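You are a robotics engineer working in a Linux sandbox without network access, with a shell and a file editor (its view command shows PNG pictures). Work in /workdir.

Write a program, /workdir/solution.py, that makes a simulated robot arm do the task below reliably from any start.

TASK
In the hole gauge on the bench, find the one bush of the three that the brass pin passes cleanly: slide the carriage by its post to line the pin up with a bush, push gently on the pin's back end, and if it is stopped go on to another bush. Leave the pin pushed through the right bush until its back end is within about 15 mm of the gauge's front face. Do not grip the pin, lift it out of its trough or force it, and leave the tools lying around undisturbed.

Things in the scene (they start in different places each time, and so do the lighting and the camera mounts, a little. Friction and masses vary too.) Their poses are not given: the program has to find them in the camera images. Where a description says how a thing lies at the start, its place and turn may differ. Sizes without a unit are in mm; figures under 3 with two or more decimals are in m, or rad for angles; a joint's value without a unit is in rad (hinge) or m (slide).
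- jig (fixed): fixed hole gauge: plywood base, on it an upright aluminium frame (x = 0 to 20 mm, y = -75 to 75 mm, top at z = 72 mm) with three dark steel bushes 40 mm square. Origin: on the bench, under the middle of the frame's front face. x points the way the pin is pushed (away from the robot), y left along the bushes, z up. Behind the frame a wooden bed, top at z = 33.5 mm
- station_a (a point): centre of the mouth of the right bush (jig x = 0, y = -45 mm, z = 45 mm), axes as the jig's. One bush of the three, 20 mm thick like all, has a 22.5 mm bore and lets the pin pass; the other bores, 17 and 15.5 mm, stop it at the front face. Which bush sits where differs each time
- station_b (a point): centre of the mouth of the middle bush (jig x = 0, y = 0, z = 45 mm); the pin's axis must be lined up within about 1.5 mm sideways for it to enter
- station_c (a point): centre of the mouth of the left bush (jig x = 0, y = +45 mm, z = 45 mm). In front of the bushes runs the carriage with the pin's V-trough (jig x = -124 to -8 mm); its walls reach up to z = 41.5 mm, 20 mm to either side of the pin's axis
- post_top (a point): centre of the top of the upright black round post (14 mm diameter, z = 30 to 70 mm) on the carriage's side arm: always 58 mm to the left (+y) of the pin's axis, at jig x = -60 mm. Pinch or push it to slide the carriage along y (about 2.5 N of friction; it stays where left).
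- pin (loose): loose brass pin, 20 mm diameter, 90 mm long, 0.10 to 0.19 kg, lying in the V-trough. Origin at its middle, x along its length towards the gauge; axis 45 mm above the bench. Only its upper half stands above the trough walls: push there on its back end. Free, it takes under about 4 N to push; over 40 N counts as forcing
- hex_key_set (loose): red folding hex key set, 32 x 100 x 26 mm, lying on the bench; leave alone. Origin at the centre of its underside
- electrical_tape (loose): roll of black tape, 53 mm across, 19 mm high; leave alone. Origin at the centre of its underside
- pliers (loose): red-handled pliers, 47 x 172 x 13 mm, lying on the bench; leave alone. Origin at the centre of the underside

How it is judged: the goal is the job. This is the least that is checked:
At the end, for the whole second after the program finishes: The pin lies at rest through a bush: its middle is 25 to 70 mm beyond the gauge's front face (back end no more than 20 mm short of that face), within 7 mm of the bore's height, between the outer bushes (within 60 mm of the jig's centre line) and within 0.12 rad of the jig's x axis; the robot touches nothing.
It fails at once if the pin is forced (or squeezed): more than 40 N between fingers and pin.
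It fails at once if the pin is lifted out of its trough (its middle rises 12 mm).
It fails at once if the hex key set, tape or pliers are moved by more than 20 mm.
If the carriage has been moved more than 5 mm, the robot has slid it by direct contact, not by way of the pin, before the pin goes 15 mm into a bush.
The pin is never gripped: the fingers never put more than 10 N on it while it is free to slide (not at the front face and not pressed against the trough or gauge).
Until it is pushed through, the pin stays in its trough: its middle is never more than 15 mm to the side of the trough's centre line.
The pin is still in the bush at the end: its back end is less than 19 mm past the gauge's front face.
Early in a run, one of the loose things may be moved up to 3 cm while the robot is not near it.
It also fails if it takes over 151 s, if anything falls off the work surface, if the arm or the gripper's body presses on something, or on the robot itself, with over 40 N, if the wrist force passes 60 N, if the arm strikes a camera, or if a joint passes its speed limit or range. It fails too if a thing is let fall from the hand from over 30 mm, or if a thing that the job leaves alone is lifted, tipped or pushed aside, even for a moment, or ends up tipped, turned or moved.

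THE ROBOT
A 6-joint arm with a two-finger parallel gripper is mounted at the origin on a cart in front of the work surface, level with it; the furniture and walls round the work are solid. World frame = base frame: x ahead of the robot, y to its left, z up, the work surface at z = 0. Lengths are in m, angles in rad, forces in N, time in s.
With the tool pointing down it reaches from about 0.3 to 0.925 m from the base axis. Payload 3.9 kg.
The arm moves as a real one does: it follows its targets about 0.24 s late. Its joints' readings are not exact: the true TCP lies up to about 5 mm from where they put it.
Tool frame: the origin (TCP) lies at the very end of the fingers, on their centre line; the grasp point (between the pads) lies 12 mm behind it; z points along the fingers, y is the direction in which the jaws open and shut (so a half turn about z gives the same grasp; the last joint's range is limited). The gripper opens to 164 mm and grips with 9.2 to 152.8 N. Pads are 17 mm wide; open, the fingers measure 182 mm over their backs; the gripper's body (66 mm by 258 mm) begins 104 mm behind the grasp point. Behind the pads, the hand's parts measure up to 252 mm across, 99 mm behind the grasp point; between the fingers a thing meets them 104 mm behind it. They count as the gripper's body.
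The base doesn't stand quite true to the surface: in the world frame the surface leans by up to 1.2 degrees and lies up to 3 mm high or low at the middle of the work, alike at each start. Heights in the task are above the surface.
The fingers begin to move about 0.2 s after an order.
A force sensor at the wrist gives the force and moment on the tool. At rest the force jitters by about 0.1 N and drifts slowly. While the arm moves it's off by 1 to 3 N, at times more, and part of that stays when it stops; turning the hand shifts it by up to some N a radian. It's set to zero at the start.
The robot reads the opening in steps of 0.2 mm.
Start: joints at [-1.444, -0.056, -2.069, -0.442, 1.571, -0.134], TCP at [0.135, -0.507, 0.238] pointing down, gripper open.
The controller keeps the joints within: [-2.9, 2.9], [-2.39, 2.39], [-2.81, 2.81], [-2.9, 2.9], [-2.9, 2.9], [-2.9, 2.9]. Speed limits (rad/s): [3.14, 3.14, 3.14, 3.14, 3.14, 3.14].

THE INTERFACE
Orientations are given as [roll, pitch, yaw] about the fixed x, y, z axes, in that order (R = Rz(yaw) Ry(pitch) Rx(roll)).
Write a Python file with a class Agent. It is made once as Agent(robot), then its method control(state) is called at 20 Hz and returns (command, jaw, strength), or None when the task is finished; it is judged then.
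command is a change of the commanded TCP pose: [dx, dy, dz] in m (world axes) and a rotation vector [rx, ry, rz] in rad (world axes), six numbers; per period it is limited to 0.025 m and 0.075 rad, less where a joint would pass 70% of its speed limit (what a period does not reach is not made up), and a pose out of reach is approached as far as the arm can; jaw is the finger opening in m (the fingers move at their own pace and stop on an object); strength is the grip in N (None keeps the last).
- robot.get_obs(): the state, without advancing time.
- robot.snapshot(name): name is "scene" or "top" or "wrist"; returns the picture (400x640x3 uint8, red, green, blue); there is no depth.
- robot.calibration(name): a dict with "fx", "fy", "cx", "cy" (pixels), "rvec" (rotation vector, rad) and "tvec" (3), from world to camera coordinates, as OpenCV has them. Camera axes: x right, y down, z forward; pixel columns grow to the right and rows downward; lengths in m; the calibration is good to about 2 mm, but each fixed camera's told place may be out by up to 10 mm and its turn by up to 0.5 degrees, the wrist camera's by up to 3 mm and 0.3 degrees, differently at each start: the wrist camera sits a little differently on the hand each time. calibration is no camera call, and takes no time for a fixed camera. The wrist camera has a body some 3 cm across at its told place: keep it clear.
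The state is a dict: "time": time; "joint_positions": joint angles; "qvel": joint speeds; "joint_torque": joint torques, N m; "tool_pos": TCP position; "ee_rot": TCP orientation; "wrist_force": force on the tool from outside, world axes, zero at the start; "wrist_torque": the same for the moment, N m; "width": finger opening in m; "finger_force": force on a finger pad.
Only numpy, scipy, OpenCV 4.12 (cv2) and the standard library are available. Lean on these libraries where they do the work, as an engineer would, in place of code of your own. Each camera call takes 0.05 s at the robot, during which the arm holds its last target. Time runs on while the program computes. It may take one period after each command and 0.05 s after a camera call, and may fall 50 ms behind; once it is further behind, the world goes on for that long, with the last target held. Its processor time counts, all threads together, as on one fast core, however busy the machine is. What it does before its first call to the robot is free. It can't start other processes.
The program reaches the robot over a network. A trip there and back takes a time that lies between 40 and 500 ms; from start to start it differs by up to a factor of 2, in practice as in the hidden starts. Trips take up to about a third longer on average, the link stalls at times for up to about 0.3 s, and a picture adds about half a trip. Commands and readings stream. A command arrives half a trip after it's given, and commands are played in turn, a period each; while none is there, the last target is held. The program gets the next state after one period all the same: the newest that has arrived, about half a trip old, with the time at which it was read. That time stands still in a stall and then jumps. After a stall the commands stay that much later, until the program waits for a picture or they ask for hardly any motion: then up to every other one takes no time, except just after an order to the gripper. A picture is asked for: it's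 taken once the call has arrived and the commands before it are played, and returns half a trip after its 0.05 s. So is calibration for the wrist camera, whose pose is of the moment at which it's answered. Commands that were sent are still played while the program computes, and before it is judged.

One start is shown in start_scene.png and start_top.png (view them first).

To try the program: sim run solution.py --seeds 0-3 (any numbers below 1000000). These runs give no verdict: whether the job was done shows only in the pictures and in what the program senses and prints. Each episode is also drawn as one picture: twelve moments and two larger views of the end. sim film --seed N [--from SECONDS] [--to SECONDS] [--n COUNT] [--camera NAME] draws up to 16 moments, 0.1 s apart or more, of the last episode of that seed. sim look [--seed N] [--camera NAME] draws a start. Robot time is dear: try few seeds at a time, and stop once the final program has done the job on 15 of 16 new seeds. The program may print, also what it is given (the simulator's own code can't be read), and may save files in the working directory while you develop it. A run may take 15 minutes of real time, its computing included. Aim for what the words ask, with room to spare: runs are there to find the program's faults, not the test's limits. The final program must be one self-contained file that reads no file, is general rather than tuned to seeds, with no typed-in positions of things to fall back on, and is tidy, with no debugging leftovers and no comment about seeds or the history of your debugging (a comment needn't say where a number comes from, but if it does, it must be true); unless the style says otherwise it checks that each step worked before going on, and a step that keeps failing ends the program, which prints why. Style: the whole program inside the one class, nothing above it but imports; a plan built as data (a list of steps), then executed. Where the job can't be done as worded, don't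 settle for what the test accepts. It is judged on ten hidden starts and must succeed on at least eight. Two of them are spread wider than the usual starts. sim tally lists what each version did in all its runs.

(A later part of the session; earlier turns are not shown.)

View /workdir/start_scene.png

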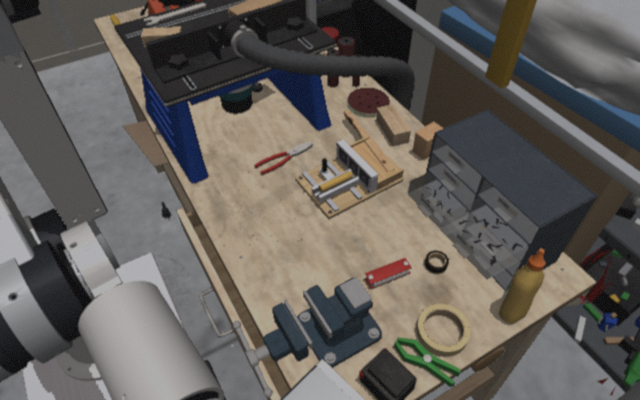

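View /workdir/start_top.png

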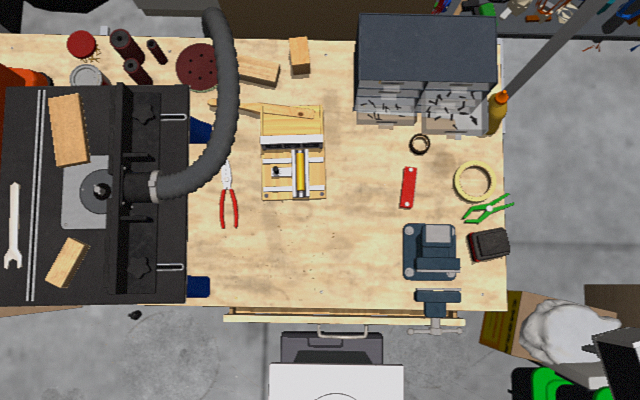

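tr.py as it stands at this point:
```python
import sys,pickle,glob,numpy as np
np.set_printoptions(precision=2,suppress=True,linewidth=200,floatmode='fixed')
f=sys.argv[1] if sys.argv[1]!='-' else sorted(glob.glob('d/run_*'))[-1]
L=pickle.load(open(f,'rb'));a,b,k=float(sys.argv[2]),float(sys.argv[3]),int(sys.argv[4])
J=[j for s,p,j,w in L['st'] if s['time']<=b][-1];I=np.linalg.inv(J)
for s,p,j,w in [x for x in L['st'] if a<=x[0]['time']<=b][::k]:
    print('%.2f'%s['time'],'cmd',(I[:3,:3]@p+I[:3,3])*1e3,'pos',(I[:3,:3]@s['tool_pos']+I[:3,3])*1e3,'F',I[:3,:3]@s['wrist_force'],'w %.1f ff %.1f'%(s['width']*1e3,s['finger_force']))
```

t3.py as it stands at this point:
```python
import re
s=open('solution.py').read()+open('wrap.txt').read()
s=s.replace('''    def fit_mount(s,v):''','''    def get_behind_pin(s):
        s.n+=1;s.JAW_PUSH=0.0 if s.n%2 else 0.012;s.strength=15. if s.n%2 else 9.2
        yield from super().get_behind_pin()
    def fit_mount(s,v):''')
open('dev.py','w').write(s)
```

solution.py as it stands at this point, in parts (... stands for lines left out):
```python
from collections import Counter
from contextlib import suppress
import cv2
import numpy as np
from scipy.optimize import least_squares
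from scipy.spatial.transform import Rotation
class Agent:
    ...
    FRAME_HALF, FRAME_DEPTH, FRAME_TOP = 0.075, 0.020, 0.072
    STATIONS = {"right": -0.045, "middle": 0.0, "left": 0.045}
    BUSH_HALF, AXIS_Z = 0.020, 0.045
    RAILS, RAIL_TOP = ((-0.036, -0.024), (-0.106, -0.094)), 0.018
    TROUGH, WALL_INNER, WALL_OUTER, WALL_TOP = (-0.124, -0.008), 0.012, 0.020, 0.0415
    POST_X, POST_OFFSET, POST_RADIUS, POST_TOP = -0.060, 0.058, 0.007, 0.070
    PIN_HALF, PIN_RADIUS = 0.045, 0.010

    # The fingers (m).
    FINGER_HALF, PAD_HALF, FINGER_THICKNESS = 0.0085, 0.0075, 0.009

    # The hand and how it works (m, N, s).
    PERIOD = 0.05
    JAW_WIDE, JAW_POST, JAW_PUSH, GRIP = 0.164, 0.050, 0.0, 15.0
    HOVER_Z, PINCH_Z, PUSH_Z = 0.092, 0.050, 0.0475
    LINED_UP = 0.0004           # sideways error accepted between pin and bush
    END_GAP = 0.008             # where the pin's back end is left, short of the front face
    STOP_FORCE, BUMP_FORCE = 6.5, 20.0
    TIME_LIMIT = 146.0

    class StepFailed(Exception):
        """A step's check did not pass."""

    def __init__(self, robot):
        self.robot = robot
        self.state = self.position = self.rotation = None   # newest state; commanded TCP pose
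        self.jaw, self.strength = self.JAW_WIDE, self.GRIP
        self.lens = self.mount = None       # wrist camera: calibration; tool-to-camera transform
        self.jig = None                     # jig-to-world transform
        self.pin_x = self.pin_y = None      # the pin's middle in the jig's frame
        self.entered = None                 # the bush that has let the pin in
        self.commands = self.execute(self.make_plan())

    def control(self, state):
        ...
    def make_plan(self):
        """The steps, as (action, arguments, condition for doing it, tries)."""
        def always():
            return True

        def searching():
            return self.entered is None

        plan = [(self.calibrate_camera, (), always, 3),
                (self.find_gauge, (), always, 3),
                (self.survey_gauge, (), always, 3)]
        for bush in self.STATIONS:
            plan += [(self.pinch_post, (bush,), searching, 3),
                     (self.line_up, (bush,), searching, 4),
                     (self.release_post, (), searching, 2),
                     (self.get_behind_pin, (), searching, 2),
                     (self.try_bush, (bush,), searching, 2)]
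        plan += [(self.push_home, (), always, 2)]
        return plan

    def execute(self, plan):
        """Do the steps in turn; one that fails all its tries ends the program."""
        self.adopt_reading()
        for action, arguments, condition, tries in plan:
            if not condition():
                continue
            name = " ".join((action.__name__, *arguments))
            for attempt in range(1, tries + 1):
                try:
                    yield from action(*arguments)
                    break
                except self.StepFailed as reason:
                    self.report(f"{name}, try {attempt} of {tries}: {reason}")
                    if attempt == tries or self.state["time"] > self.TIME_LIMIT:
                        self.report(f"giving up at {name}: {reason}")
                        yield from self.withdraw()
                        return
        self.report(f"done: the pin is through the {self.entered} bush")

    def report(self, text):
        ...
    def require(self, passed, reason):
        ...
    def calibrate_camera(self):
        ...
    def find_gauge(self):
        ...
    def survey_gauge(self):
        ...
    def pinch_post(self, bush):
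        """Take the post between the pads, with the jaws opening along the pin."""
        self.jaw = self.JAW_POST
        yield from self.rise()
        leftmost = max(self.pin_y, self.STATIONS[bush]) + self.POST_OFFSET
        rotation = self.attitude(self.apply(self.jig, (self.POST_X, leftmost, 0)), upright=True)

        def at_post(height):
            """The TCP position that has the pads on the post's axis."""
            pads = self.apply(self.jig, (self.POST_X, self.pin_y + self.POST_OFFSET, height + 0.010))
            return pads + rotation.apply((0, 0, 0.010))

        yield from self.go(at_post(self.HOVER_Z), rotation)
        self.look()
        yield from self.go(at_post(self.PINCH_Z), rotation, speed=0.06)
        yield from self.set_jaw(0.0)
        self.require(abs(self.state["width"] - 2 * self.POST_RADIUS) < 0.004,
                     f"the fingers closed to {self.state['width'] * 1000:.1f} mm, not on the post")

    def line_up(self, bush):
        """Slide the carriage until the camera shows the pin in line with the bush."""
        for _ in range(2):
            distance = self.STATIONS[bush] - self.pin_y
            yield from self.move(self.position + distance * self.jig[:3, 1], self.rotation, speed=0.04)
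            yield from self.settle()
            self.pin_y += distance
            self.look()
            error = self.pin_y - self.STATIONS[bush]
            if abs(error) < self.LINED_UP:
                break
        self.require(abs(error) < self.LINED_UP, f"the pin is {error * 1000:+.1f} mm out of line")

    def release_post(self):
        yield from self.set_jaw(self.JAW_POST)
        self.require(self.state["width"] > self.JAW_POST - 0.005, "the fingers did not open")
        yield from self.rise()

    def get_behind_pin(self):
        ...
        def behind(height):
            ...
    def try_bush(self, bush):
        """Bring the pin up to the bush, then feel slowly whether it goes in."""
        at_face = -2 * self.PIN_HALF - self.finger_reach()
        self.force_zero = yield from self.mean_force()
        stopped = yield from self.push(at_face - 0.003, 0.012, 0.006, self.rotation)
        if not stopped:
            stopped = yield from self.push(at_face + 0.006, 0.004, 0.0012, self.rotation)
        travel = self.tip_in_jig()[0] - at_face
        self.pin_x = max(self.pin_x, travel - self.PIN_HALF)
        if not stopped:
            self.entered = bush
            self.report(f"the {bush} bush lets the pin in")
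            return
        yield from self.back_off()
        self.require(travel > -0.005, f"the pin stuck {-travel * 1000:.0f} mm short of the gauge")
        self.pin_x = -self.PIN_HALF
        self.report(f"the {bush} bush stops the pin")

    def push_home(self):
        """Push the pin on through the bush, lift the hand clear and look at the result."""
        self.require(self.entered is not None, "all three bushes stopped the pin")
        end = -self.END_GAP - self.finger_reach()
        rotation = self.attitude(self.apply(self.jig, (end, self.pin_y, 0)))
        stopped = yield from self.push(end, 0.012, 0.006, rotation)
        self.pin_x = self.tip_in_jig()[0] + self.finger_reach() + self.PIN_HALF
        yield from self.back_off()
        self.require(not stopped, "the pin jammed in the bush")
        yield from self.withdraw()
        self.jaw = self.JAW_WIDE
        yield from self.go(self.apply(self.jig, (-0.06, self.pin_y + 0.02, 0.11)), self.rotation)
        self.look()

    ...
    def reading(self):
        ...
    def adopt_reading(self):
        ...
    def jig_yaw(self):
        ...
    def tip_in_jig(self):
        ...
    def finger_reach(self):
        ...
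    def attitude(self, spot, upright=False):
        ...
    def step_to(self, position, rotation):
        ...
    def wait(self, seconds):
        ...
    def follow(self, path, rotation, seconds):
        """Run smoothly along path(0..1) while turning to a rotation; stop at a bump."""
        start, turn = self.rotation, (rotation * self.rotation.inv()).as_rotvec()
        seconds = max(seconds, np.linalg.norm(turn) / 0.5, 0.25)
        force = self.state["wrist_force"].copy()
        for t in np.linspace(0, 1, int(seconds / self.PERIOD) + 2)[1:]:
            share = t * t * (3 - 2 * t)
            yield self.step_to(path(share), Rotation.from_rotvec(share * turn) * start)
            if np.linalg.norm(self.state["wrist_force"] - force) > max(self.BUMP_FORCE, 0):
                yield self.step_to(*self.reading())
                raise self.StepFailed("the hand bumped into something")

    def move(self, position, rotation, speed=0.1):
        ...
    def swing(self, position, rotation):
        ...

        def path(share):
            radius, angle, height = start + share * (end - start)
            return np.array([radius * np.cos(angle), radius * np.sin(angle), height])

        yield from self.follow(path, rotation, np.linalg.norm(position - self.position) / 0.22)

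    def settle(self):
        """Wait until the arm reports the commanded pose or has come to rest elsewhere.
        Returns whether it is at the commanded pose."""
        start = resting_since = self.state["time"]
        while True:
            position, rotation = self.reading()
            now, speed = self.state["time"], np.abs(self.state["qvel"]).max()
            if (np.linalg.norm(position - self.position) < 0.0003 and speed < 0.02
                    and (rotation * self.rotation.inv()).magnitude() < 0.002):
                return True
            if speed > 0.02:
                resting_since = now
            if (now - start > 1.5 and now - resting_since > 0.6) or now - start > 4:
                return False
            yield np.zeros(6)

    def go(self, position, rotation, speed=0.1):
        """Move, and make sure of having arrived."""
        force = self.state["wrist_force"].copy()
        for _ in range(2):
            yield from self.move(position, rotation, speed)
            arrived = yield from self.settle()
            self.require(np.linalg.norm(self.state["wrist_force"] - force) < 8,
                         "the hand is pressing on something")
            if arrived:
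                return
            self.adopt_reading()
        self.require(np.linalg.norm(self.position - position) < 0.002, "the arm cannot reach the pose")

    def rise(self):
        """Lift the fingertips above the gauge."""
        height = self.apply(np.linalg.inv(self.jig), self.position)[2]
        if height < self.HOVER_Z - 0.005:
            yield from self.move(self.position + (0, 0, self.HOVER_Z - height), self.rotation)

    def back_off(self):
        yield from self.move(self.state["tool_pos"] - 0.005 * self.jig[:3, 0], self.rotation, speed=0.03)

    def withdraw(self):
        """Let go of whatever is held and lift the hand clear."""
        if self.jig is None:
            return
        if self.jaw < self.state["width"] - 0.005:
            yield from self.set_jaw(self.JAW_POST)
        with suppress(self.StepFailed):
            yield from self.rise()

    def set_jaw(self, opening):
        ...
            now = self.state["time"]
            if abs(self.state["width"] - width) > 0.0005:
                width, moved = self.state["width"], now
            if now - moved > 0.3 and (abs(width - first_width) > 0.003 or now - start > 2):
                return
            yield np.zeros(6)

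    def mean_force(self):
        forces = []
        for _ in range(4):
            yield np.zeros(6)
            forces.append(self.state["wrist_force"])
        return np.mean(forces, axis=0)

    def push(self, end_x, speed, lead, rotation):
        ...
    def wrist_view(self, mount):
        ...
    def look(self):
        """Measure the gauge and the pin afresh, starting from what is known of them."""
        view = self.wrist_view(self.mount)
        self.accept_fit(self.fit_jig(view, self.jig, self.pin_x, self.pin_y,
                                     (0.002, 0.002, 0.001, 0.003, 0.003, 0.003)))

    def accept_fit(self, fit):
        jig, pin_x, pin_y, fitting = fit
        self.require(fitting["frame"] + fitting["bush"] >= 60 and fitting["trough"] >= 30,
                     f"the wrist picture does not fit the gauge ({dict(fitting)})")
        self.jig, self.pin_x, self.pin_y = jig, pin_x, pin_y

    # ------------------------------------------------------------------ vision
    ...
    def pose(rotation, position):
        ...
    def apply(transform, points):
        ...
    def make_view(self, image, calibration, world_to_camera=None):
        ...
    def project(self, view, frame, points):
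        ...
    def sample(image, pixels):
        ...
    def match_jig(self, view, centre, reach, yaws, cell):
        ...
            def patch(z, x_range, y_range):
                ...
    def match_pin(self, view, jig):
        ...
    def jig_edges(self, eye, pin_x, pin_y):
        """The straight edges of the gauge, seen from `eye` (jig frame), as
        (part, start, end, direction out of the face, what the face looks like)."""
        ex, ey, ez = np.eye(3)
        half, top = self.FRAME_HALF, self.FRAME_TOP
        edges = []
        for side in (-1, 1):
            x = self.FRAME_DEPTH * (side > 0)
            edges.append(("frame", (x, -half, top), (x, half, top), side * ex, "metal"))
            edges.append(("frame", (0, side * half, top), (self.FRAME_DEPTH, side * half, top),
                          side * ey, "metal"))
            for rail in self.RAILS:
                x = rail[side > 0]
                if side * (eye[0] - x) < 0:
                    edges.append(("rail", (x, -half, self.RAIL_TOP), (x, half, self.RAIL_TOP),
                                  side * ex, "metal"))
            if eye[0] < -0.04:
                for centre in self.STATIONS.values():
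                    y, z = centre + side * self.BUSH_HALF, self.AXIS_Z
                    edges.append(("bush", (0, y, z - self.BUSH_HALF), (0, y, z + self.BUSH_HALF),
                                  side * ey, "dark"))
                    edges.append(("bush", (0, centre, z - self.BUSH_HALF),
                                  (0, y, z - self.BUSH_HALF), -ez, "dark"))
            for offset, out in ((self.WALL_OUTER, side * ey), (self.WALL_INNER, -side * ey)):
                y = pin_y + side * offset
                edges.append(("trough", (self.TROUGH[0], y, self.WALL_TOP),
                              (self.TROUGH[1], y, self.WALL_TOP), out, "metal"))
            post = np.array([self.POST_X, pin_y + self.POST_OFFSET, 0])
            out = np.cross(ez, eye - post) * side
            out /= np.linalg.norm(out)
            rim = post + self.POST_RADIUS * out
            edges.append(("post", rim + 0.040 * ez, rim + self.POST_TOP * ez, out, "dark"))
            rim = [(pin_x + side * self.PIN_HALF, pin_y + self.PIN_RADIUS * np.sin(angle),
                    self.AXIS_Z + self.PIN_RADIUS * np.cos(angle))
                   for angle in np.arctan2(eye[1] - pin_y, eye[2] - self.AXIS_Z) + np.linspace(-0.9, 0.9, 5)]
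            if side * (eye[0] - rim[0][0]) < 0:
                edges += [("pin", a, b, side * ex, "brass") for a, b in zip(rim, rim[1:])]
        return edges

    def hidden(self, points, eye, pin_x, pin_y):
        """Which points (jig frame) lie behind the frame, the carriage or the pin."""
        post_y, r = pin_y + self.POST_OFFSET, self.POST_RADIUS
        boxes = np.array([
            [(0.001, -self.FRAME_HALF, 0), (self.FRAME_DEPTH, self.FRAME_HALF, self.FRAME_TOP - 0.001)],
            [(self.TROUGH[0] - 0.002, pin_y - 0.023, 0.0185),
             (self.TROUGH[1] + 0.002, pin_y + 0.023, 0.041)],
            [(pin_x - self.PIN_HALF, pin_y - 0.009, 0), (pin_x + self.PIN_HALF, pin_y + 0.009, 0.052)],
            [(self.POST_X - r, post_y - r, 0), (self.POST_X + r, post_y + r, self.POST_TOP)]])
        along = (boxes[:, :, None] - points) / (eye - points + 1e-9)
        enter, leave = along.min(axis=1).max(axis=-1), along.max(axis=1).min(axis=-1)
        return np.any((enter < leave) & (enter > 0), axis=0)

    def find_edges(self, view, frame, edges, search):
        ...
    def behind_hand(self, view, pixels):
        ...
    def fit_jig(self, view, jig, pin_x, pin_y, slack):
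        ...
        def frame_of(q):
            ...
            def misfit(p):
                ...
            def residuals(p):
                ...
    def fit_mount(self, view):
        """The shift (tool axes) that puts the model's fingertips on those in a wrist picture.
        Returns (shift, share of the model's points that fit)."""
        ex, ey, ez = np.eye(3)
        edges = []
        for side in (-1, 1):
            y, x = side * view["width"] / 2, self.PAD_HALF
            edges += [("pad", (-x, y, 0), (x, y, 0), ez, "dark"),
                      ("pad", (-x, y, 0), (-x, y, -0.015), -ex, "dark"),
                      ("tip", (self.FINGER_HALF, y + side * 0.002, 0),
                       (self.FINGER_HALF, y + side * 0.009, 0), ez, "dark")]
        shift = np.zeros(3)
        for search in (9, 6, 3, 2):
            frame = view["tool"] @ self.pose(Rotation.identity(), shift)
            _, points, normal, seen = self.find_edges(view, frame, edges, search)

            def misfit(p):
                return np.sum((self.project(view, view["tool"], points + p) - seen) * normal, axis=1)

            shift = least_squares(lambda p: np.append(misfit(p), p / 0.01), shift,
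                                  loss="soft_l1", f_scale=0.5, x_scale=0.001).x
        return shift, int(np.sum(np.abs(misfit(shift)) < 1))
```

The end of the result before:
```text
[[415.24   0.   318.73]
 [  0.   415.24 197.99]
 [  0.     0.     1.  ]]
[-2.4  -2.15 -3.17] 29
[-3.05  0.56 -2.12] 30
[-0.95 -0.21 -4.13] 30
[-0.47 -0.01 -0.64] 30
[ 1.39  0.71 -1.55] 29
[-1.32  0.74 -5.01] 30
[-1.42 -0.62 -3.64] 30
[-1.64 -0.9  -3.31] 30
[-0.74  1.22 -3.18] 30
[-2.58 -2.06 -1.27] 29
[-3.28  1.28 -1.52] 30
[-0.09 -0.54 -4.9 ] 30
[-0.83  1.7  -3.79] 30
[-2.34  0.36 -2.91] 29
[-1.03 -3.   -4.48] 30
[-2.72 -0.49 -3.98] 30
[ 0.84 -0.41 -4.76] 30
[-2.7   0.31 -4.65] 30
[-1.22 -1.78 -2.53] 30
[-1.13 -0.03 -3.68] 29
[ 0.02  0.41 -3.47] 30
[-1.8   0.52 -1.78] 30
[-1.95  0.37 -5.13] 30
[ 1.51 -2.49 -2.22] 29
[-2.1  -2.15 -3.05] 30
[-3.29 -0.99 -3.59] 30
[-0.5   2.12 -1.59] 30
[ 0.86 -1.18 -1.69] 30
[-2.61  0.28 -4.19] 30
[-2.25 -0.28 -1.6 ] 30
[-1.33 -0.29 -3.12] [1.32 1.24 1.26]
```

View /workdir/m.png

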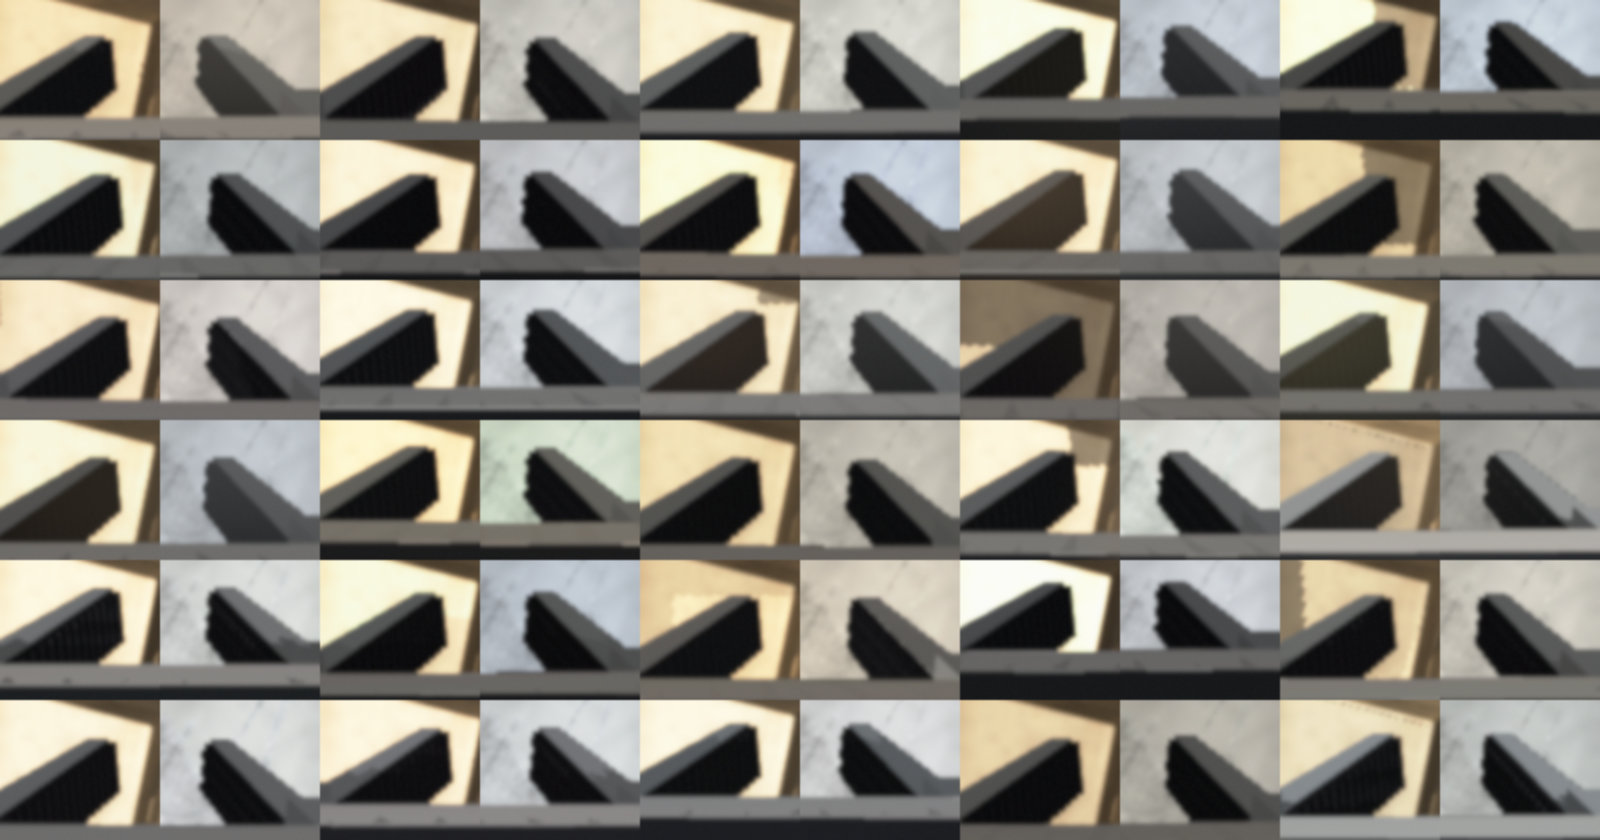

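```bash
cd /workdir; python3 - <<'E'
s=open('solution.py').read()
def rep(a,b):
    global s
    assert s.count(a)==1,a
    s=s.replace(a,b)
rep('''0.164, 0.050, 0.0, 15.0''','''0.164, 0.050, 0.010, 9.2''')
rep('''        self.jaw = self.JAW_POST
        yield from self.rise()
''','''        yield from self.withdraw()
        self.jaw = self.JAW_POST
''')
rep('''        yield from self.set_jaw(0.0)
''','''        yield from self.set_jaw(0.0)
        self.holding = True
''')
rep('''        self.commands = self''','''        self.holding = False                # whether the post is between the pads
        self.commands = self''')
rep('''            distance = self.STATIONS[bush] - self.pin_y
            yield from self.move(self.position + distance * self.jig[:3, 1], self.rotation, speed=0.04)
            yield from self.settle()
            self.pin_y += distance
''','''            self.pin_y += yield from self.slide(self.STATIONS[bush] - self.pin_y)
''')
rep('''        yield from self.set_jaw(self.JAW_POST)
        self.require(self.state["width"] > self.JAW_POST - 0.005, "the fingers did not open")
        yield from self.rise()
''','''        yield from self.withdraw()
        self.require(self.state["width"] > self.JAW_POST - 0.005, "the fingers did not open")
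''')
rep('''        if self.jaw < self.state["width"] - 0.005:
            yield from self.set_jaw(self.JAW_POST)
        with suppress(self.StepFailed):
            yield from self.rise()
''','''        if self.jaw == 0:
            yield from self.set_jaw(self.JAW_POST)
        with suppress(self.StepFailed):
            yield from self.rise()
''')
s=s.replace('''        self.holding = True
''','').replace('''        self.holding = False                # whether the post is between the pads
''','')
rep('''(0, 0, self.HOVER_Z - height), self.rotation)
''','''(0, 0, self.HOVER_Z - height), self.rotation)
            yield from self.settle(0.010)
''')
rep('''    def settle(self):''','''    def settle(self, tolerance=0.0003):''')
rep('''            if (np.linalg.norm(position - self.position) < 0.0003 and speed < 0.02
                    and (rotation * self.rotation.inv()).magnitude() < 0.002):
''','''            turn = (rotation * self.rotation.inv()).magnitude()
            if max(np.linalg.norm(position - self.position), 0.15 * turn, 0.015 * speed) < tolerance:
''')
rep('''        force = self.state["wrist_force"].copy()
        for t in''','''        limit = np.linalg.norm(self.state["wrist_force"]) + self.BUMP_FORCE
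        for t in''')
rep('''np.linalg.norm(self.state["wrist_force"] - force) > max(self.BUMP_FORCE, 0)''','''np.linalg.norm(self.state["wrist_force"]) > limit''')
rep('''6.5, 20.0''','''5.5, 12.0''')
rep('''        yield from self.move(self.state["tool_pos"] - 0.005 * self.jig[:3, 0], self.rotation, speed=0.03)
''','''        """Take the load off the pin at once."""
        yield self.step_to(self.state["tool_pos"] - 0.005 * self.jig[:3, 0], self.rotation)
        yield from self.settle(0.002)
''')
rep('''    def mean_force(self):''','''    def slide(self, distance):
        """Carry the pinched post along the rails; returns how far it went. Across the rails
        the commanded pose yields, or the servos would wind up force against the post."""
        axis, start = self.jig[:3, 1], self.state["tool_pos"].copy()
        periods = int(max(abs(distance) / 0.035, 0.3) / self.PERIOD)
        for period in range(1, periods + 60):
            t = min(period / periods, 1)
            moved = self.state["tool_pos"] - start
            if t == 1 and abs(moved @ axis - distance) < 0.00012:
                break
            force = self.state["wrist_force"] - self.force_zero
            self.require(abs(force @ axis) < self.BUMP_FORCE, "the carriage is stuck")
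            give = moved + self.COMPLIANCE * force
            along = distance * t * t * (3 - 2 * t)
            yield self.step_to(start + give + (along - give @ axis) * axis, self.rotation)
        return moved @ axis

    def mean_force(self):''')
rep('''        yield from self.set_jaw(0.0)
''','''        self.force_zero = yield from self.mean_force()
        yield from self.set_jaw(0.0)
''')
rep('''    TIME_LIMIT''','''    COMPLIANCE = 2e-5           # m/N
    TIME_LIMIT''')
rep('''        self.commands = self''','''        self.force_zero = None              # wrist force just before touching
        self.commands = self''')
open('solution.py','w').write(s)
E
cat > t3.py <<'E'
s=open('solution.py').read()+open('wrap.txt').read()
s=s.replace('''    def fit_mount(s,v):''','''    def make_plan(s):
        p=super().make_plan();return p[:3]+[(s.touch,(),lambda:True,1)]+p[3:8]
    def feel(s,p,d):
        R=s.attitude([.5,0,0]);yield from s.go(s.apply(s.jig,(p[0],p[1],.092)),R);yield from s.go(s.apply(s.jig,p),R)
        d=s.jig[:3,:3]@d;f=yield from s.mean_force();p0=s.position;x=0
        while (f-s.state['wrist_force'])@d<2.5 and x<.012:
            x=max(x,min(x+.0002,(s.state['tool_pos']-p0)@d+.001));yield s.step_to(p0+x*d,R)
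        print('touch',s.tip_in_jig()*1e3)
        yield s.step_to(p0,R);yield from s.settle(.001);yield from s.rise()
    def touch(s):
        yield from s.go(s.apply(s.jig,(-.04,.02,.095)),s.attitude([.5,0,0]));s.look();s.jaw=0
        yield from s.feel((.01,0,.079),(0,0,-1))
        yield from s.feel((.01,-.0885,.06),(0,1,0))
    def fit_mount(s,v):''')
open('dev.py','w').write(s)
E
python3 t3.py; sim run dev.py --seeds 2;  python3 tr.py - 25 70 4
```

```text
seed 2: ran (51.42 s, 0.53 s of it while the program computed)
  peaks (forces smoothed over 0.04 s; joint_speed as a share of its limit): {'wrist_N': 22.69, 'joint_speed': 0.24}
  printed:
       mount [-3.1  0.6 -2.1] 30 [ 0.0745  0.0159 -0.2332]
       8.7 fit [595.1 106.3  -1. ] [-0.24  0.08 -9.9 ] pin -66.0 -6.49 [133, 93, 75, 116, 13, 16] F [-0.  -0.2 -0. ] w 164.0 q3 -2.22
       11.2 fit [595.2 105.4  -0.8] [-0.21  0.16 -9.86] pin -65.8 -6.25 [102, 76, 66, 134, 5, 15] F [-0.  -0.4  0. ] w 164.0 q3 -2.17
    touch [ 1.00204777e+01 -2.63200574e-02  7.68834357e+01]
    touch [  9.98401501 -83.699376    59.95102648]
       30.4 fit [ 5.955e+02  1.066e+02 -3.000e-01] [-0.21  0.1  -9.85] pin -66.1 -6.69 [101, 124, 63, 113, 13, 15] F [-0.3 -0.3  0. ] w 50.0 q3 -2.30
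       36.3 fit [595.7 106.6  -0. ] [-0.14  0.11 -9.84] pin -66.0 -45.02 [53, 79, 52, 123, 0, 12] F [ 2.8  2.  -1.8] w 13.9 q3 -2.36
       40.8 fit [595.7 105.6  -1.3] [-0.08  0.09 -9.88] pin -65.7 -44.66 [52, 46, 8, 97, 0, 5] F [-0.1 -0.1 -0.1] w 50.0 q3 -2.48
    [ 49.4 s] the right bush stops the pin
    [ 49.4 s] done: the pin is through the None bush
    d/run_1799218826292038762.pkl
seed 2 drawn, picture: /workdir/pics/film_4_2.png
1 run
25.01 cmd [  9.61 -88.66  60.62] pos [  9.61 -83.85  60.58] F [-2.44 -5.67  3.55] w 0.4 ff 2.6
25.20 cmd [  9.61 -88.66  60.62] pos [  9.65 -83.89  60.56] F [-0.70 -0.65 -0.26] w 0.4 ff 0.3
25.43 cmd [  9.61 -88.66  60.62] pos [  9.71 -86.71  60.24] F [-0.21 -0.32 -0.07] w 0.4 ff 0.0
25.62 cmd [  9.60 -88.67  66.97] pos [  9.59 -87.97  60.41] F [-0.23 -0.22  0.13] w 0.4 ff 0.0
25.82 cmd [  9.56 -88.71  90.85] pos [  9.61 -88.39  60.57] F [-0.22 -0.31  0.08] w 0.4 ff 0.0
26.02 cmd [  9.56 -88.71  92.62] pos [  9.70 -88.59  60.91] F [ 0.15 -0.18 -0.42] w 0.4 ff 0.0
26.21 cmd [  9.56 -88.71  92.62] pos [  8.62 -88.75  68.36] F [-0.25 -0.07 -0.83] w 0.4 ff 0.0
26.41 cmd [  9.56 -88.71  92.62] pos [  9.86 -88.68  85.14] F [ 0.14 -0.15  0.87] w 0.4 ff 0.0
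26.62 cmd [  9.56 -88.71  92.62] pos [  9.57 -88.73  90.93] F [-0.02 -0.66 -0.02] w 0.4 ff 0.0
26.82 cmd [  9.56 -88.71  92.62] pos [  9.46 -88.74  92.10] F [-0.31 -0.62  0.07] w 0.4 ff 0.0
27.02 cmd [  9.56 -88.71  92.62] pos [  9.49 -88.74  92.44] F [-0.26 -0.73 -0.16] w 4.6 ff 0.0
27.22 cmd [  9.56 -88.71  92.62] pos [  9.52 -88.74  92.53] F [-0.21 -0.43 -0.14] w 32.6 ff 0.0
27.41 cmd [  8.77 -87.10  92.63] pos [  9.53 -88.74  92.58] F [-0.12 -0.52  0.07] w 49.4 ff 0.0
27.61 cmd [  3.11 -75.47  92.65] pos [  9.54 -88.73  92.60] F [-0.16 -0.58  0.08] w 50.0 ff 0.0
27.82 cmd [ -6.66 -55.44  92.68] pos [  9.55 -88.72  92.62] F [ 0.06 -0.48 -0.07] w 50.0 ff 0.0
28.02 cmd [-18.88 -30.36  92.72] pos [  8.95 -86.68  93.13] F [ 0.54 -0.49 -0.07] w 50.0 ff 0.0
28.22 cmd [-31.92  -3.60  92.77] pos [  3.28 -75.45  92.80] F [ 0.48 -1.26  0.04] w 50.0 ff 0.0
28.36 cmd [-44.15  21.48  92.81] pos [ -2.81 -62.99  92.65] F [ 0.25 -0.77  0.49] w 50.0 ff 0.0
28.58 cmd [-53.91  41.51  92.84] pos [-15.07 -37.66  92.52] F [ 0.38 -0.10 -0.07] w 50.0 ff 0.0
28.82 cmd [-59.58  53.14  92.86] pos [-28.84  -9.34  92.51] F [ 0.37 -0.39  0.01] w 50.0 ff 0.0
29.02 cmd [-60.36  54.75  92.87] pos [-39.94  13.47  92.53] F [-0.12 -0.20 -0.71] w 50.0 ff 0.0
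29.22 cmd [-60.36  54.75  92.87] pos [-49.91  34.33  93.25] F [ 0.01 -0.60  0.43] w 50.0 ff 0.0
29.43 cmd [-60.36  54.75  92.87] pos [-57.07  48.36  92.96] F [ 0.15 -0.05 -0.09] w 50.0 ff 0.0
29.62 cmd [-60.36  54.75  92.87] pos [-59.56  53.20  92.88] F [-0.06 -0.60 -0.17] w 50.0 ff 0.0
29.79 cmd [-60.36  54.75  92.87] pos [-60.12  54.29  92.87] F [-0.07 -0.37 -0.10] w 50.0 ff 0.0
30.63 cmd [-60.37  54.88  84.65] pos [-60.36  54.73  92.84] F [-0.46 -0.45 -0.15] w 50.0 ff 0.0
30.63 cmd [-60.39  55.14  67.72] pos [-60.36  54.73  92.84] F [-0.46 -0.45 -0.15] w 50.0 ff 0.0
31.04 cmd [-60.40  55.36  53.70] pos [-60.39  54.73  92.83] F [-0.34 -0.47 -0.08] w 50.0 ff 0.0
31.24 cmd [-60.41  55.39  51.40] pos [-60.29  54.77  92.09] F [ 0.01 -0.68  0.62] w 50.0 ff 0.0
31.41 cmd [-60.41  55.39  51.40] pos [-60.21  54.89  86.27] F [-0.15 -0.27  0.81] w 50.0 ff 0.0
31.64 cmd [-60.41  55.39  51.40] pos [-60.32  55.12  69.77] F [ 0.14 -0.42  0.26] w 50.0 ff 0.0
31.84 cmd [-60.41  55.39  51.40] pos [-60.49  55.26  57.22] F [-0.13 -0.21 -0.90] w 50.0 ff 0.0
32.04 cmd [-60.41  55.39  51.40] pos [-60.40  55.38  52.79] F [-0.30 -0.23 -0.07] w 50.0 ff 0.0
32.23 cmd [-60.41  55.39  51.40] pos [-60.36  55.42  51.81] F [ 0.05 -0.31 -0.03] w 50.0 ff 0.0
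32.42 cmd [-60.41  55.39  51.40] pos [-60.41  55.42  51.51] F [-0.00 -0.20 -0.06] w 50.0 ff 0.0
32.61 cmd [-60.41  55.39  51.40] pos [-60.40  55.41  51.45] F [-0.23 -0.23  0.02] w 50.0 ff 0.0
32.83 cmd [-60.41  55.39  51.40] pos [-60.42  55.40  51.41] F [-0.16 -0.41 -0.16] w 50.0 ff 0.0
33.03 cmd [-60.41  55.39  51.40] pos [-60.43  55.42  51.40] F [-0.21 -0.19 -0.12] w 49.4 ff 0.0
33.23 cmd [-60.41  55.39  51.40] pos [-60.43  55.40  51.37] F [-0.33 -0.39 -0.14] w 24.1 ff 0.0
33.44 cmd [-60.41  55.39  51.40] pos [-60.90  55.69  51.26] F [-4.90 -2.04  5.34] w 13.9 ff 9.2
33.64 cmd [-60.99  55.44  51.38] pos [-60.89  55.69  51.27] F [-4.92 -1.68  5.34] w 13.9 ff 9.2
33.84 cmd [-60.99  50.21  51.39] pos [-60.89  55.69  51.27] F [-5.18 -2.03  5.29] w 13.9 ff 9.2
34.02 cmd [-60.99  40.61  51.40] pos [-60.90  55.69  51.25] F [-4.93 -1.98  5.47] w 13.9 ff 9.2
34.24 cmd [-60.90  29.82  51.37] pos [-60.96  55.60  51.28] F [2.02 3.01 1.14] w 13.9 ff 9.2
34.44 cmd [-60.85  21.02  51.27] pos [-60.96  50.58  51.27] F [ 4.42  2.97 -3.37] w 13.9 ff 9.2
34.62 cmd [-60.83  17.38  51.17] pos [-60.92  42.40  51.18] F [ 3.96  3.26 -3.73] w 13.9 ff 9.2
34.84 cmd [-60.79  17.38  51.03] pos [-60.90  31.81  51.08] F [ 4.63  2.49 -4.43] w 13.9 ff 9.2
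34.99 cmd [-60.77  17.38  50.95] pos [-60.86  25.78  51.02] F [ 4.05  3.03 -4.46] w 13.9 ff 9.2
35.24 cmd [-60.76  17.38  50.87] pos [-60.85  19.14  50.95] F [ 4.64  2.30 -4.40] w 13.9 ff 9.2
35.44 cmd [-60.75  17.38  50.86] pos [-60.84  17.77  50.94] F [ 4.15  2.33 -4.16] w 13.9 ff 9.2
35.63 cmd [-60.77  17.38  50.86] pos [-60.85  17.54  50.93] F [ 3.60  2.36 -3.34] w 13.9 ff 9.2
36.43 cmd [-60.77  17.38  50.87] pos [-60.84  17.44  50.91] F [ 2.65  2.27 -1.73] w 13.9 ff 9.2
36.62 cmd [-60.77  17.38  50.87] pos [-60.82  17.43  50.92] F [ 2.30  2.45 -1.66] w 13.9 ff 9.2
36.84 cmd [-60.77  17.38  50.87] pos [-60.83  17.43  50.92] F [ 2.17  2.48 -1.89] w 13.9 ff 9.2
37.04 cmd [-60.77  17.38  50.87] pos [-60.98  17.19  50.74] F [-0.02 -0.17 -0.01] w 26.3 ff 0.0
37.23 cmd [-60.78  17.38  52.33] pos [-60.94  17.16  50.78] F [ 0.02 -0.06 -0.09] w 48.6 ff 0.0
37.45 cmd [-60.81  17.34  75.59] pos [-60.91  17.15  50.80] F [ 0.18 -0.05  0.09] w 50.0 ff 0.0
37.59 cmd [-60.84  17.32  93.28] pos [-60.91  17.14  50.79] F [ 0.15 -0.14 -0.12] w 50.0 ff 0.0
37.83 cmd [-60.84  17.32  93.28] pos [-62.11  17.02  53.82] F [-0.05 -0.18 -1.36] w 50.0 ff 0.0
38.03 cmd [-60.84  17.32  93.28] pos [-61.00  17.12  64.80] F [ 0.03 -0.46 -0.54] w 50.0 ff 0.0
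38.25 cmd [-60.84  17.32  93.28] pos [-60.68  17.15  79.93] F [-0.65 -0.52  1.01] w 50.0 ff 0.0
38.42 cmd [-68.99  10.30  93.29] pos [-60.50  17.16  89.14] F [ 0.09 -0.46  0.26] w 50.0 ff 0.0
38.62 cmd [-88.13  -6.16  93.32] pos [-60.82  17.12  92.27] F [ 0.18 -0.32 -0.34] w 50.0 ff 0.0
38.85 cmd [-110.26  -25.20   93.35] pos [-60.95  16.39  93.68] F [ 0.76 -0.04 -0.08] w 50.0 ff 0.0
39.05 cmd [-127.40  -39.95   93.37] pos [-69.59   9.20  93.54] F [ 0.45 -0.55 -0.15] w 50.0 ff 0.0
39.26 cmd [-132.17  -44.05   93.37] pos [-87.81  -5.91  93.42] F [-0.33  0.19 -0.33] w 50.0 ff 0.0
39.43 cmd [-132.17  -44.05   93.37] pos [-105.57  -21.06   93.48] F [ 0.28  0.92 -0.17] w 50.0 ff 0.0
39.62 cmd [-132.17  -44.05   93.37] pos [-121.85  -35.02   93.46] F [-0.58 -0.40  0.01] w 50.0 ff 0.0
39.83 cmd [-132.17  -44.05   93.37] pos [-129.74  -41.90   93.41] F [-0.18  0.15 -0.24] w 50.0 ff 0.0
40.04 cmd [-132.17  -44.05   93.37] pos [-131.65  -43.64   93.34] F [-0.53 -0.50 -0.11] w 50.0 ff 0.0
40.87 cmd [-132.17  -44.05   93.37] pos [-132.20  -44.07   93.33] F [ 0.17 -0.16 -0.12] w 50.0 ff 0.0
41.05 cmd [-132.17  -44.05   93.37] pos [-132.18  -44.07   93.36] F [ 0.01 -0.19 -0.22] w 50.0 ff 0.0
41.27 cmd [-132.17  -44.05   93.37] pos [-132.18  -44.06   93.35] F [ 0.24 -0.24 -0.06] w 50.0 ff 0.0
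41.48 cmd [-132.17  -44.05   93.37] pos [-132.18  -44.07   93.35] F [-0.05 -0.06 -0.18] w 37.4 ff 0.0
41.66 cmd [-132.17  -44.05   93.37] pos [-132.20  -44.08   93.33] F [-0.03 -0.30 -0.19] w 12.9 ff 0.0
41.88 cmd [-132.12  -44.12   88.13] pos [-132.18  -44.08   93.35] F [ 0.35 -0.16  0.08] w 10.1 ff 0.0
42.07 cmd [-132.00  -44.28   75.82] pos [-132.18  -44.07   93.36] F [ 0.18 -0.12 -0.13] w 10.1 ff 0.0
42.27 cmd [-131.87  -44.47   61.59] pos [-132.34  -44.10   92.97] F [-0.13 -0.52  0.41] w 10.1 ff 0.0
42.48 cmd [-131.76  -44.61   50.57] pos [-132.07  -44.05   87.83] F [-0.24 -0.39  0.03] w 10.1 ff 0.0
42.67 cmd [-131.73  -44.66   47.50] pos [-132.01  -44.02   77.43] F [-0.14 -0.87  0.14] w 10.1 ff 0.0
42.88 cmd [-131.73  -44.66   47.50] pos [-132.00  -44.00   63.76] F [ 0.52 -0.18 -0.09] w 10.1 ff 0.0
43.06 cmd [-131.73  -44.66   47.50] pos [-131.92  -44.31   53.88] F [ 0.07 -0.10 -0.17] w 10.1 ff 0.0
43.27 cmd [-131.73  -44.66   47.50] pos [-131.77  -44.58   48.88] F [ 0.01 -0.06 -0.24] w 10.1 ff 0.0
43.48 cmd [-131.73  -44.66   47.50] pos [-131.71  -44.64   47.84] F [ 0.21 -0.14  0.07] w 10.1 ff 0.0
43.63 cmd [-131.73  -44.66   47.50] pos [-131.72  -44.66   47.61] F [ 0.21 -0.15  0.21] w 10.1 ff 0.0
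43.80 cmd [-129.33  -44.66   47.50] pos [-131.72  -44.67   47.53] F [ 0.02 -0.01  0.06] w 10.1 ff 0.0
44.05 cmd [-126.93  -44.66   47.50] pos [-131.75  -44.67   47.48] F [ 0.15 -0.23  0.13] w 10.1 ff 0.0
44.25 cmd [-125.74  -44.66   47.50] pos [-131.75  -44.67   47.45] F [-0.02 -0.00  0.20] w 10.1 ff 0.0
44.48 cmd [-124.88  -44.66   47.50] pos [-130.80  -44.77   47.21] F [-0.16 -0.24  0.09] w 10.1 ff 0.0
44.67 cmd [-122.49  -44.66   47.50] pos [-128.28  -44.70   47.38] F [-0.18  0.10 -0.13] w 10.1 ff 0.0
44.86 cmd [-120.51  -44.66   47.50] pos [-126.51  -44.70   47.44] F [-0.40 -0.18 -0.14] w 10.1 ff 0.0
45.08 cmd [-118.87  -44.66   47.50] pos [-124.87  -44.68   47.42] F [-0.78 -0.14  0.31] w 10.1 ff 0.3
45.27 cmd [-116.74  -44.66   47.50] pos [-122.74  -44.67   47.45] F [-0.95 -0.32 -0.06] w 10.1 ff 0.3
45.47 cmd [-114.87  -44.66   47.50] pos [-120.87  -44.68   47.47] F [-0.83 -0.10 -0.18] w 10.1 ff 0.3
45.67 cmd [-113.48  -44.66   47.50] pos [-119.03  -44.67   47.47] F [-0.64 -0.47 -0.09] w 10.1 ff 0.3
45.88 cmd [-111.11  -44.66   47.50] pos [-117.11  -44.68   47.48] F [-0.75 -0.17  0.20] w 10.1 ff 0.3
46.07 cmd [-109.51  -44.66   47.50] pos [-115.51  -44.67   47.48] F [-0.75 -0.44  0.34] w 10.1 ff 0.3
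46.27 cmd [-107.60  -44.66   47.50] pos [-113.60  -44.69   47.47] F [-0.51 -0.22 -0.06] w 10.1 ff 0.3
46.48 cmd [-107.00  -44.66   47.50] pos [-111.41  -44.69   47.49] F [-0.61 -0.23  0.73] w 10.1 ff 0.3
46.67 cmd [-107.00  -44.66   47.50] pos [-109.68  -44.68   47.49] F [-0.91 -0.12  0.22] w 10.1 ff 0.4
46.86 cmd [-107.00  -44.66   47.50] pos [-108.10  -44.68   47.48] F [-0.62 -0.24  0.64] w 10.1 ff 0.4
47.05 cmd [-106.40  -44.66   47.50] pos [-107.29  -44.68   47.48] F [-0.59 -0.31  0.99] w 10.1 ff 0.4
47.26 cmd [-105.87  -44.66   47.50] pos [-107.07  -44.67   47.48] F [-0.99 -0.26  0.78] w 10.1 ff 0.4
47.46 cmd [-105.77  -44.66   47.50] pos [-106.97  -44.68   47.47] F [-0.88 -0.33  0.93] w 10.1 ff 0.4
47.67 cmd [-105.21  -44.66   47.50] pos [-106.41  -44.67   47.47] F [-1.00 -0.23  0.82] w 10.1 ff 0.4
47.86 cmd [-104.84  -44.66   47.50] pos [-106.04  -44.69   47.46] F [-0.94 -0.00  0.80] w 10.1 ff 0.4
48.08 cmd [-104.56  -44.66   47.50] pos [-105.76  -44.68   47.47] F [-0.85 -0.23  0.85] w 10.1 ff 0.4
48.27 cmd [-104.13  -44.66   47.50] pos [-105.33  -44.68   47.46] F [-0.93 -0.16  0.93] w 10.1 ff 0.4
48.48 cmd [-103.76  -44.66   47.50] pos [-104.96  -44.69   47.45] F [-1.46 -0.24  1.54] w 10.1 ff 0.8
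48.67 cmd [-103.66  -44.66   47.50] pos [-104.86  -44.66   47.36] F [-5.24 -0.52  4.85] w 9.8 ff 2.9
48.86 cmd [-109.80  -44.66   47.35] pos [-104.73  -44.65   47.29] F [-9.89 -1.52  9.61] w 9.8 ff 5.2
49.08 cmd [-109.80  -44.66   47.35] pos [-104.65  -44.64   47.22] F [-13.86  -2.28  13.57] w 9.8 ff 7.4
49.27 cmd [-109.80  -44.66   47.35] pos [-105.77  -44.82   47.25] F [ 0.10 -0.24  0.15] w 10.1 ff 0.0
```

```bash
cd /workdir; python3 - <<'E'
s=open('solution.py').read()
def rep(a,b):
    global s
    assert s.count(a)==1,a
    s=s.replace(a,b)
rep('''0.0085, 0.0075, 0.009
''','''0.0085, 0.0075, 0.009
    PAD_END = -0.0045           # tool z at which the wrist camera sees the fingers end
''')
rep('''            y, x = side * view["width"] / 2, self.PAD_HALF
            edges += [("pad", (-x, y, 0), (x, y, 0), ez, "dark"),
                      ("pad", (-x, y, 0), (-x, y, -0.015), -ex, "dark"),
                      ("tip", (self.FINGER_HALF, y + side * 0.002, 0),
                       (self.FINGER_HALF, y + side * 0.009, 0), ez, "dark")]''','''            x, y, z = self.PAD_HALF, side * view["width"] / 2, self.PAD_END
            edges += [("pad", (-x, y, z), (x, y, z), ez, "dark"),
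                      ("pad", (-x, y, z), (-x, y, z - 0.015), -ex, "dark"),
                      ("tip", (self.FINGER_HALF, y + side * 0.002, z),
                       (self.FINGER_HALF, y + side * 0.009, z), ez, "dark")]''')
rep('''            rim = [(pin_x + side * self.PIN_HALF, pin_y + self.PIN_RADIUS * np.sin(angle),
                    self.AXIS_Z + self.PIN_RADIUS * np.cos(angle))
                   for angle in np.arctan2(eye[1] - pin_y, eye[2] - self.AXIS_Z) + np.linspace(-0.9, 0.9, 5)]
            if side * (eye[0] - rim[0][0]) < 0:
                edges += [("pin", a, b, side * ex, "brass") for a, b in zip(rim, rim[1:])]
''','''            # A pin end's outline is the near half of its rim, or the far half if it faces the eye.
            x = pin_x + side * self.PIN_HALF
            radius = self.PIN_RADIUS * np.sign(side * (x - eye[0]))
            angles = np.arctan2(eye[1] - pin_y, eye[2] - self.AXIS_Z) + np.linspace(-0.9, 0.9, 5)
            rim = [(x, pin_y + radius * np.sin(a), self.AXIS_Z + radius * np.cos(a)) for a in angles]
            edges += [("pin", a, b, side * ex, "brass") for a, b in zip(rim, rim[1:])]
''')
rep('''            [(self.TROUGH[0] - 0.002, pin_y - 0.023, 0.0185),
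             (self.TROUGH[1] + 0.002, pin_y + 0.023, 0.041)],
''','''            [(self.TROUGH[0], pin_y - 0.023, 0.0185), (self.TROUGH[1], pin_y + 0.023, 0.034)],
            [(self.TROUGH[0], pin_y - 0.021, 0.0185), (self.TROUGH[1], pin_y - 0.011, 0.041)],
            [(self.TROUGH[0], pin_y + 0.011, 0.0185), (self.TROUGH[1], pin_y + 0.021, 0.041)],
''')
rep('''            [(pin_x - self.PIN_HALF, pin_y - 0.009, 0), (pin_x + self.PIN_HALF, pin_y + 0.009, 0.052)],''',
'''            [(pin_x - 0.044, pin_y - 0.009, 0), (pin_x + 0.044, pin_y + 0.009, 0.052)],''')
rep('''        plan = [(self.cal''','''        def searching_in_time():
            return searching() and self.state["time"] < self.LAST_TRY

        plan = [(self.cal''') if False else None
rep('''        for bush in self.STATIONS:
            plan += [''','''        for bush in ("right", "middle", "left", "middle", "right"):
            plan += [''')
rep('''        plan += [(self.push_home, (), always, 2)]
''','''        plan += [(self.push_home, (), always, 2),
                 (self.check_result, (), always, 2)]
''')
rep('''        yield from self.withdraw()
        self.jaw = self.JAW_WIDE
        yield from self.go(self.apply(self.jig, (-0.06, self.pin_y + 0.02, 0.11)), self.rotation)
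        self.look()
''','''
    def check_result(self):
        """Lift the hand clear and see where the pin's back end is."""
        yield from self.rise()
        self.jaw = self.JAW_POST
        spot = self.apply(self.jig, (-0.07, self.pin_y + 0.025, 0.11))
        yield from self.go(spot, self.attitude(spot))
        fitting = self.look()
        self.require(fitting["pin"] >= 3, "the pin's back end is not where it was pushed to")
        gap = self.PIN_HALF - self.pin_x
        self.require(abs(gap) < 0.015, f"the pin's back end is {gap * 1000:.0f} mm from the face")
        self.report(f"the pin's back end is {gap * 1000:.1f} mm from the front face")
''')
rep('''through the bush, lift the hand clear and look at the result."""''','''through the bush."""''')
rep('''        self.accept_fit(self.fit_jig(view, self.jig, self.pin_x, self.pin_y,
                                     (0.002''','''        return self.accept_fit(self.fit_jig(view, self.jig, self.pin_x, self.pin_y,
                                            (0.002''')
rep('''        self.jig, self.pin_x, self.pin_y = jig, pin_x, pin_y
''','''        self.jig, self.pin_x, self.pin_y = jig, pin_x, pin_y
        return fitting
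''')
rep('at_face + 0.006, 0.004, 0.0012','at_face + 0.004, 0.004, 0.001')
rep('5.5, 12.0','5.0, 12.0')
open('solution.py','w').write(s)
t=open('t3.py').read().replace("p[3:8]","p[3:]").replace("        yield from s.feel((.01,-.0885,.06),(0,1,0))\n","        s.jaw=.05\n").replace(".079",".076")
open('t3.py','w').write(t)
E
python3 t3.py; sim run dev.py --seeds 1,23
```

```text
seed 1: ran (60.99 s, 0.92 s of it while the program computed)
  peaks (forces smoothed over 0.04 s; joint_speed as a share of its limit): {'wrist_N': 17.26, 'joint_speed': 0.19}
  printed:
       mount [-2.4 -2.2  1.5] 30 [ 0.0745  0.0159 -0.2332]
       9.2 fit [665.7 113.7   4.8] [ 0.09 -0.59  9.97] pin -66.3 -14.41 [122, 144, 108, 171, 24, 15] F [-0.1  0.1  0.1] w 164.0 q3 -2.09
       11.8 fit [665.7 114.1   4.8] [ 0.07 -0.5   9.93] pin -66.3 -14.24 [91, 113, 48, 160, 21, 16] F [-0.   0.  -0.2] w 164.0 q3 -1.99
    touch [ 1.00056154e+01 -4.69097003e-02  7.16006092e+01]
       22.3 fit [665.8 113.8   4.9] [ 0.1  -0.51  9.95] pin -66.4 -14.50 [119, 143, 45, 131, 18, 16] F [ 0.3  0.  -0.1] w 50.0 q3 -2.05
       29.9 fit [666.  114.1   4.7] [ 0.15 -0.49  9.92] pin -66.6 -43.77 [68, 118, 23, 129, 0, 16] F [-2.6  1.9  8.6] w 13.9 q3 -2.07
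       33.8 fit [666.  114.2   4.7] [ 0.19 -0.48  9.93] pin -66.6 -43.76 [73, 118, 23, 129, 0, 16] F [-2.9  2.1  8.8] w 13.9 q3 -2.07
    [ 33.8 s] line_up right, try 1 of 4: the pin is +1.2 mm out of line
       37.6 fit [666.  114.2   4.6] [ 0.23 -0.46  9.93] pin -66.6 -43.76 [77, 116, 23, 130, 0, 16] F [-2.6  1.9  8.9] w 13.9 q3 -2.07
       41.5 fit [666.  114.3   4.5] [ 0.27 -0.45  9.94] pin -66.6 -43.75 [80, 117, 23, 129, 0, 16] F [-2.9  1.9  9. ] w 13.9 q3 -2.07
    [ 41.5 s] line_up right, try 2 of 4: the pin is +1.3 mm out of line
       45.4 fit [666.  114.3   4.6] [ 0.31 -0.45  9.95] pin -66.6 -43.75 [80, 118, 23, 129, 0, 16] F [-2.7  2.1  8.9] w 13.9 q3 -2.07
       49.2 fit [666.  114.3   4.6] [ 0.35 -0.45  9.95] pin -66.6 -43.74 [80, 116, 23, 129, 0, 16] F [-2.8  1.8  9. ] w 13.9 q3 -2.07
    [ 49.2 s] line_up right, try 3 of 4: the pin is +1.3 mm out of line
       53.1 fit [666.  114.4   4.5] [ 0.39 -0.44  9.96] pin -66.6 -43.71 [80, 116, 23, 129, 0, 16] F [-2.7  1.9  9. ] w 13.9 q3 -2.07
       57.0 fit [666.  114.4   4.5] [ 0.43 -0.44  9.97] pin -66.7 -43.72 [80, 116, 23, 129, 0, 16] F [-2.6  1.7  8.9] w 13.9 q3 -2.07
    [ 57.0 s] line_up right, try 4 of 4: the pin is +1.3 mm out of line
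    [ 57.0 s] giving up at line_up right: the pin is +1.3 mm out of line
    d/run_1799218990641715279.pkl
seed 23: ran (85.66 s, 0.76 s of it while the program computed)
  peaks (forces smoothed over 0.04 s; joint_speed as a share of its limit): {'wrist_N': 34.86, 'joint_speed': 0.31}
  printed:
       mount [-2.   0.4 -0.6] 30 [ 0.0745  0.0159 -0.2332]
       9.3 fit [469.3 123.1   4.3] [ 0.18 -0.3  10.29] pin -58.1 -9.44 [136, 135, 76, 138, 16, 16] F [ 0.2  0.2 -0. ] w 164.0 q3 -2.32
       12.0 fit [469.4 123.5   4.3] [ 0.21 -0.32 10.25] pin -58.0 -9.46 [95, 125, 67, 173, 9, 16] F [ 0.2 -0.1  0.2] w 164.0 q3 -2.50
    touch [1.00181763e+01 9.49132861e-04 7.10459651e+01]
       24.1 fit [469.4 123.2   3.9] [ 0.27 -0.3  10.27] pin -58.3 -9.64 [119, 144, 63, 130, 12, 16] F [ 0.   0.  -0.1] w 50.0 q3 -2.56
       30.8 fit [469.6 123.2   4.5] [ 0.31 -0.2  10.27] pin -58.1 -45.13 [43, 116, 50, 125, 0, 13] F [2.7 3.2 1.2] w 13.7 q3 -2.61
       35.5 fit [470.1 123.6   4. ] [ 0.32 -0.21 10.26] pin -58.7 -45.04 [23, 39, 4, 123, 0, 10] F [-0.  -0.  -0.1] w 50.0 q3 -2.46
    [ 43.7 s] the right bush stops the pin
       47.5 fit [469.4 123.4   3.8] [ 0.35 -0.17 10.31] pin -45.1 -45.07 [101, 112, 67, 133, 12, 16] F [-0.1 -0.2  0.1] w 50.0 q3 -2.54
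       53.8 fit [469.5 123.2   4.1] [ 0.41 -0.15 10.32] pin -45.2 0.23 [81, 118, 56, 136, 0, 16] F [ 0.4 -1.9  0.2] w 13.7 q3 -2.62
       58.6 fit [469.8 123.6   3.7] [ 0.4  -0.14 10.3 ] pin -45.2 0.16 [48, 100, 55, 130, 0, 14] F [ 0.1  0.2 -0. ] w 50.0 q3 -2.44
    [ 68.3 s] the middle bush lets the pin in
       83.4 fit [469.4 123.3   3.9] [ 0.33 -0.17 10.28] pin 36.7 0.43 [114, 127, 70, 175, 17, 12] F [ 0.1  0.1 -0.6] w 50.0 q3 -2.40
    [ 83.4 s] the pin's back end is 8.3 mm from the front face
    [ 83.4 s] done: the pin is through the middle bush
    d/run_1799219015570064002.pkl
seed 1 drawn, picture: /workdir/pics/film_6_1.png
seed 23 drawn, picture: /workdir/pics/film_6_23.png
2 run
```

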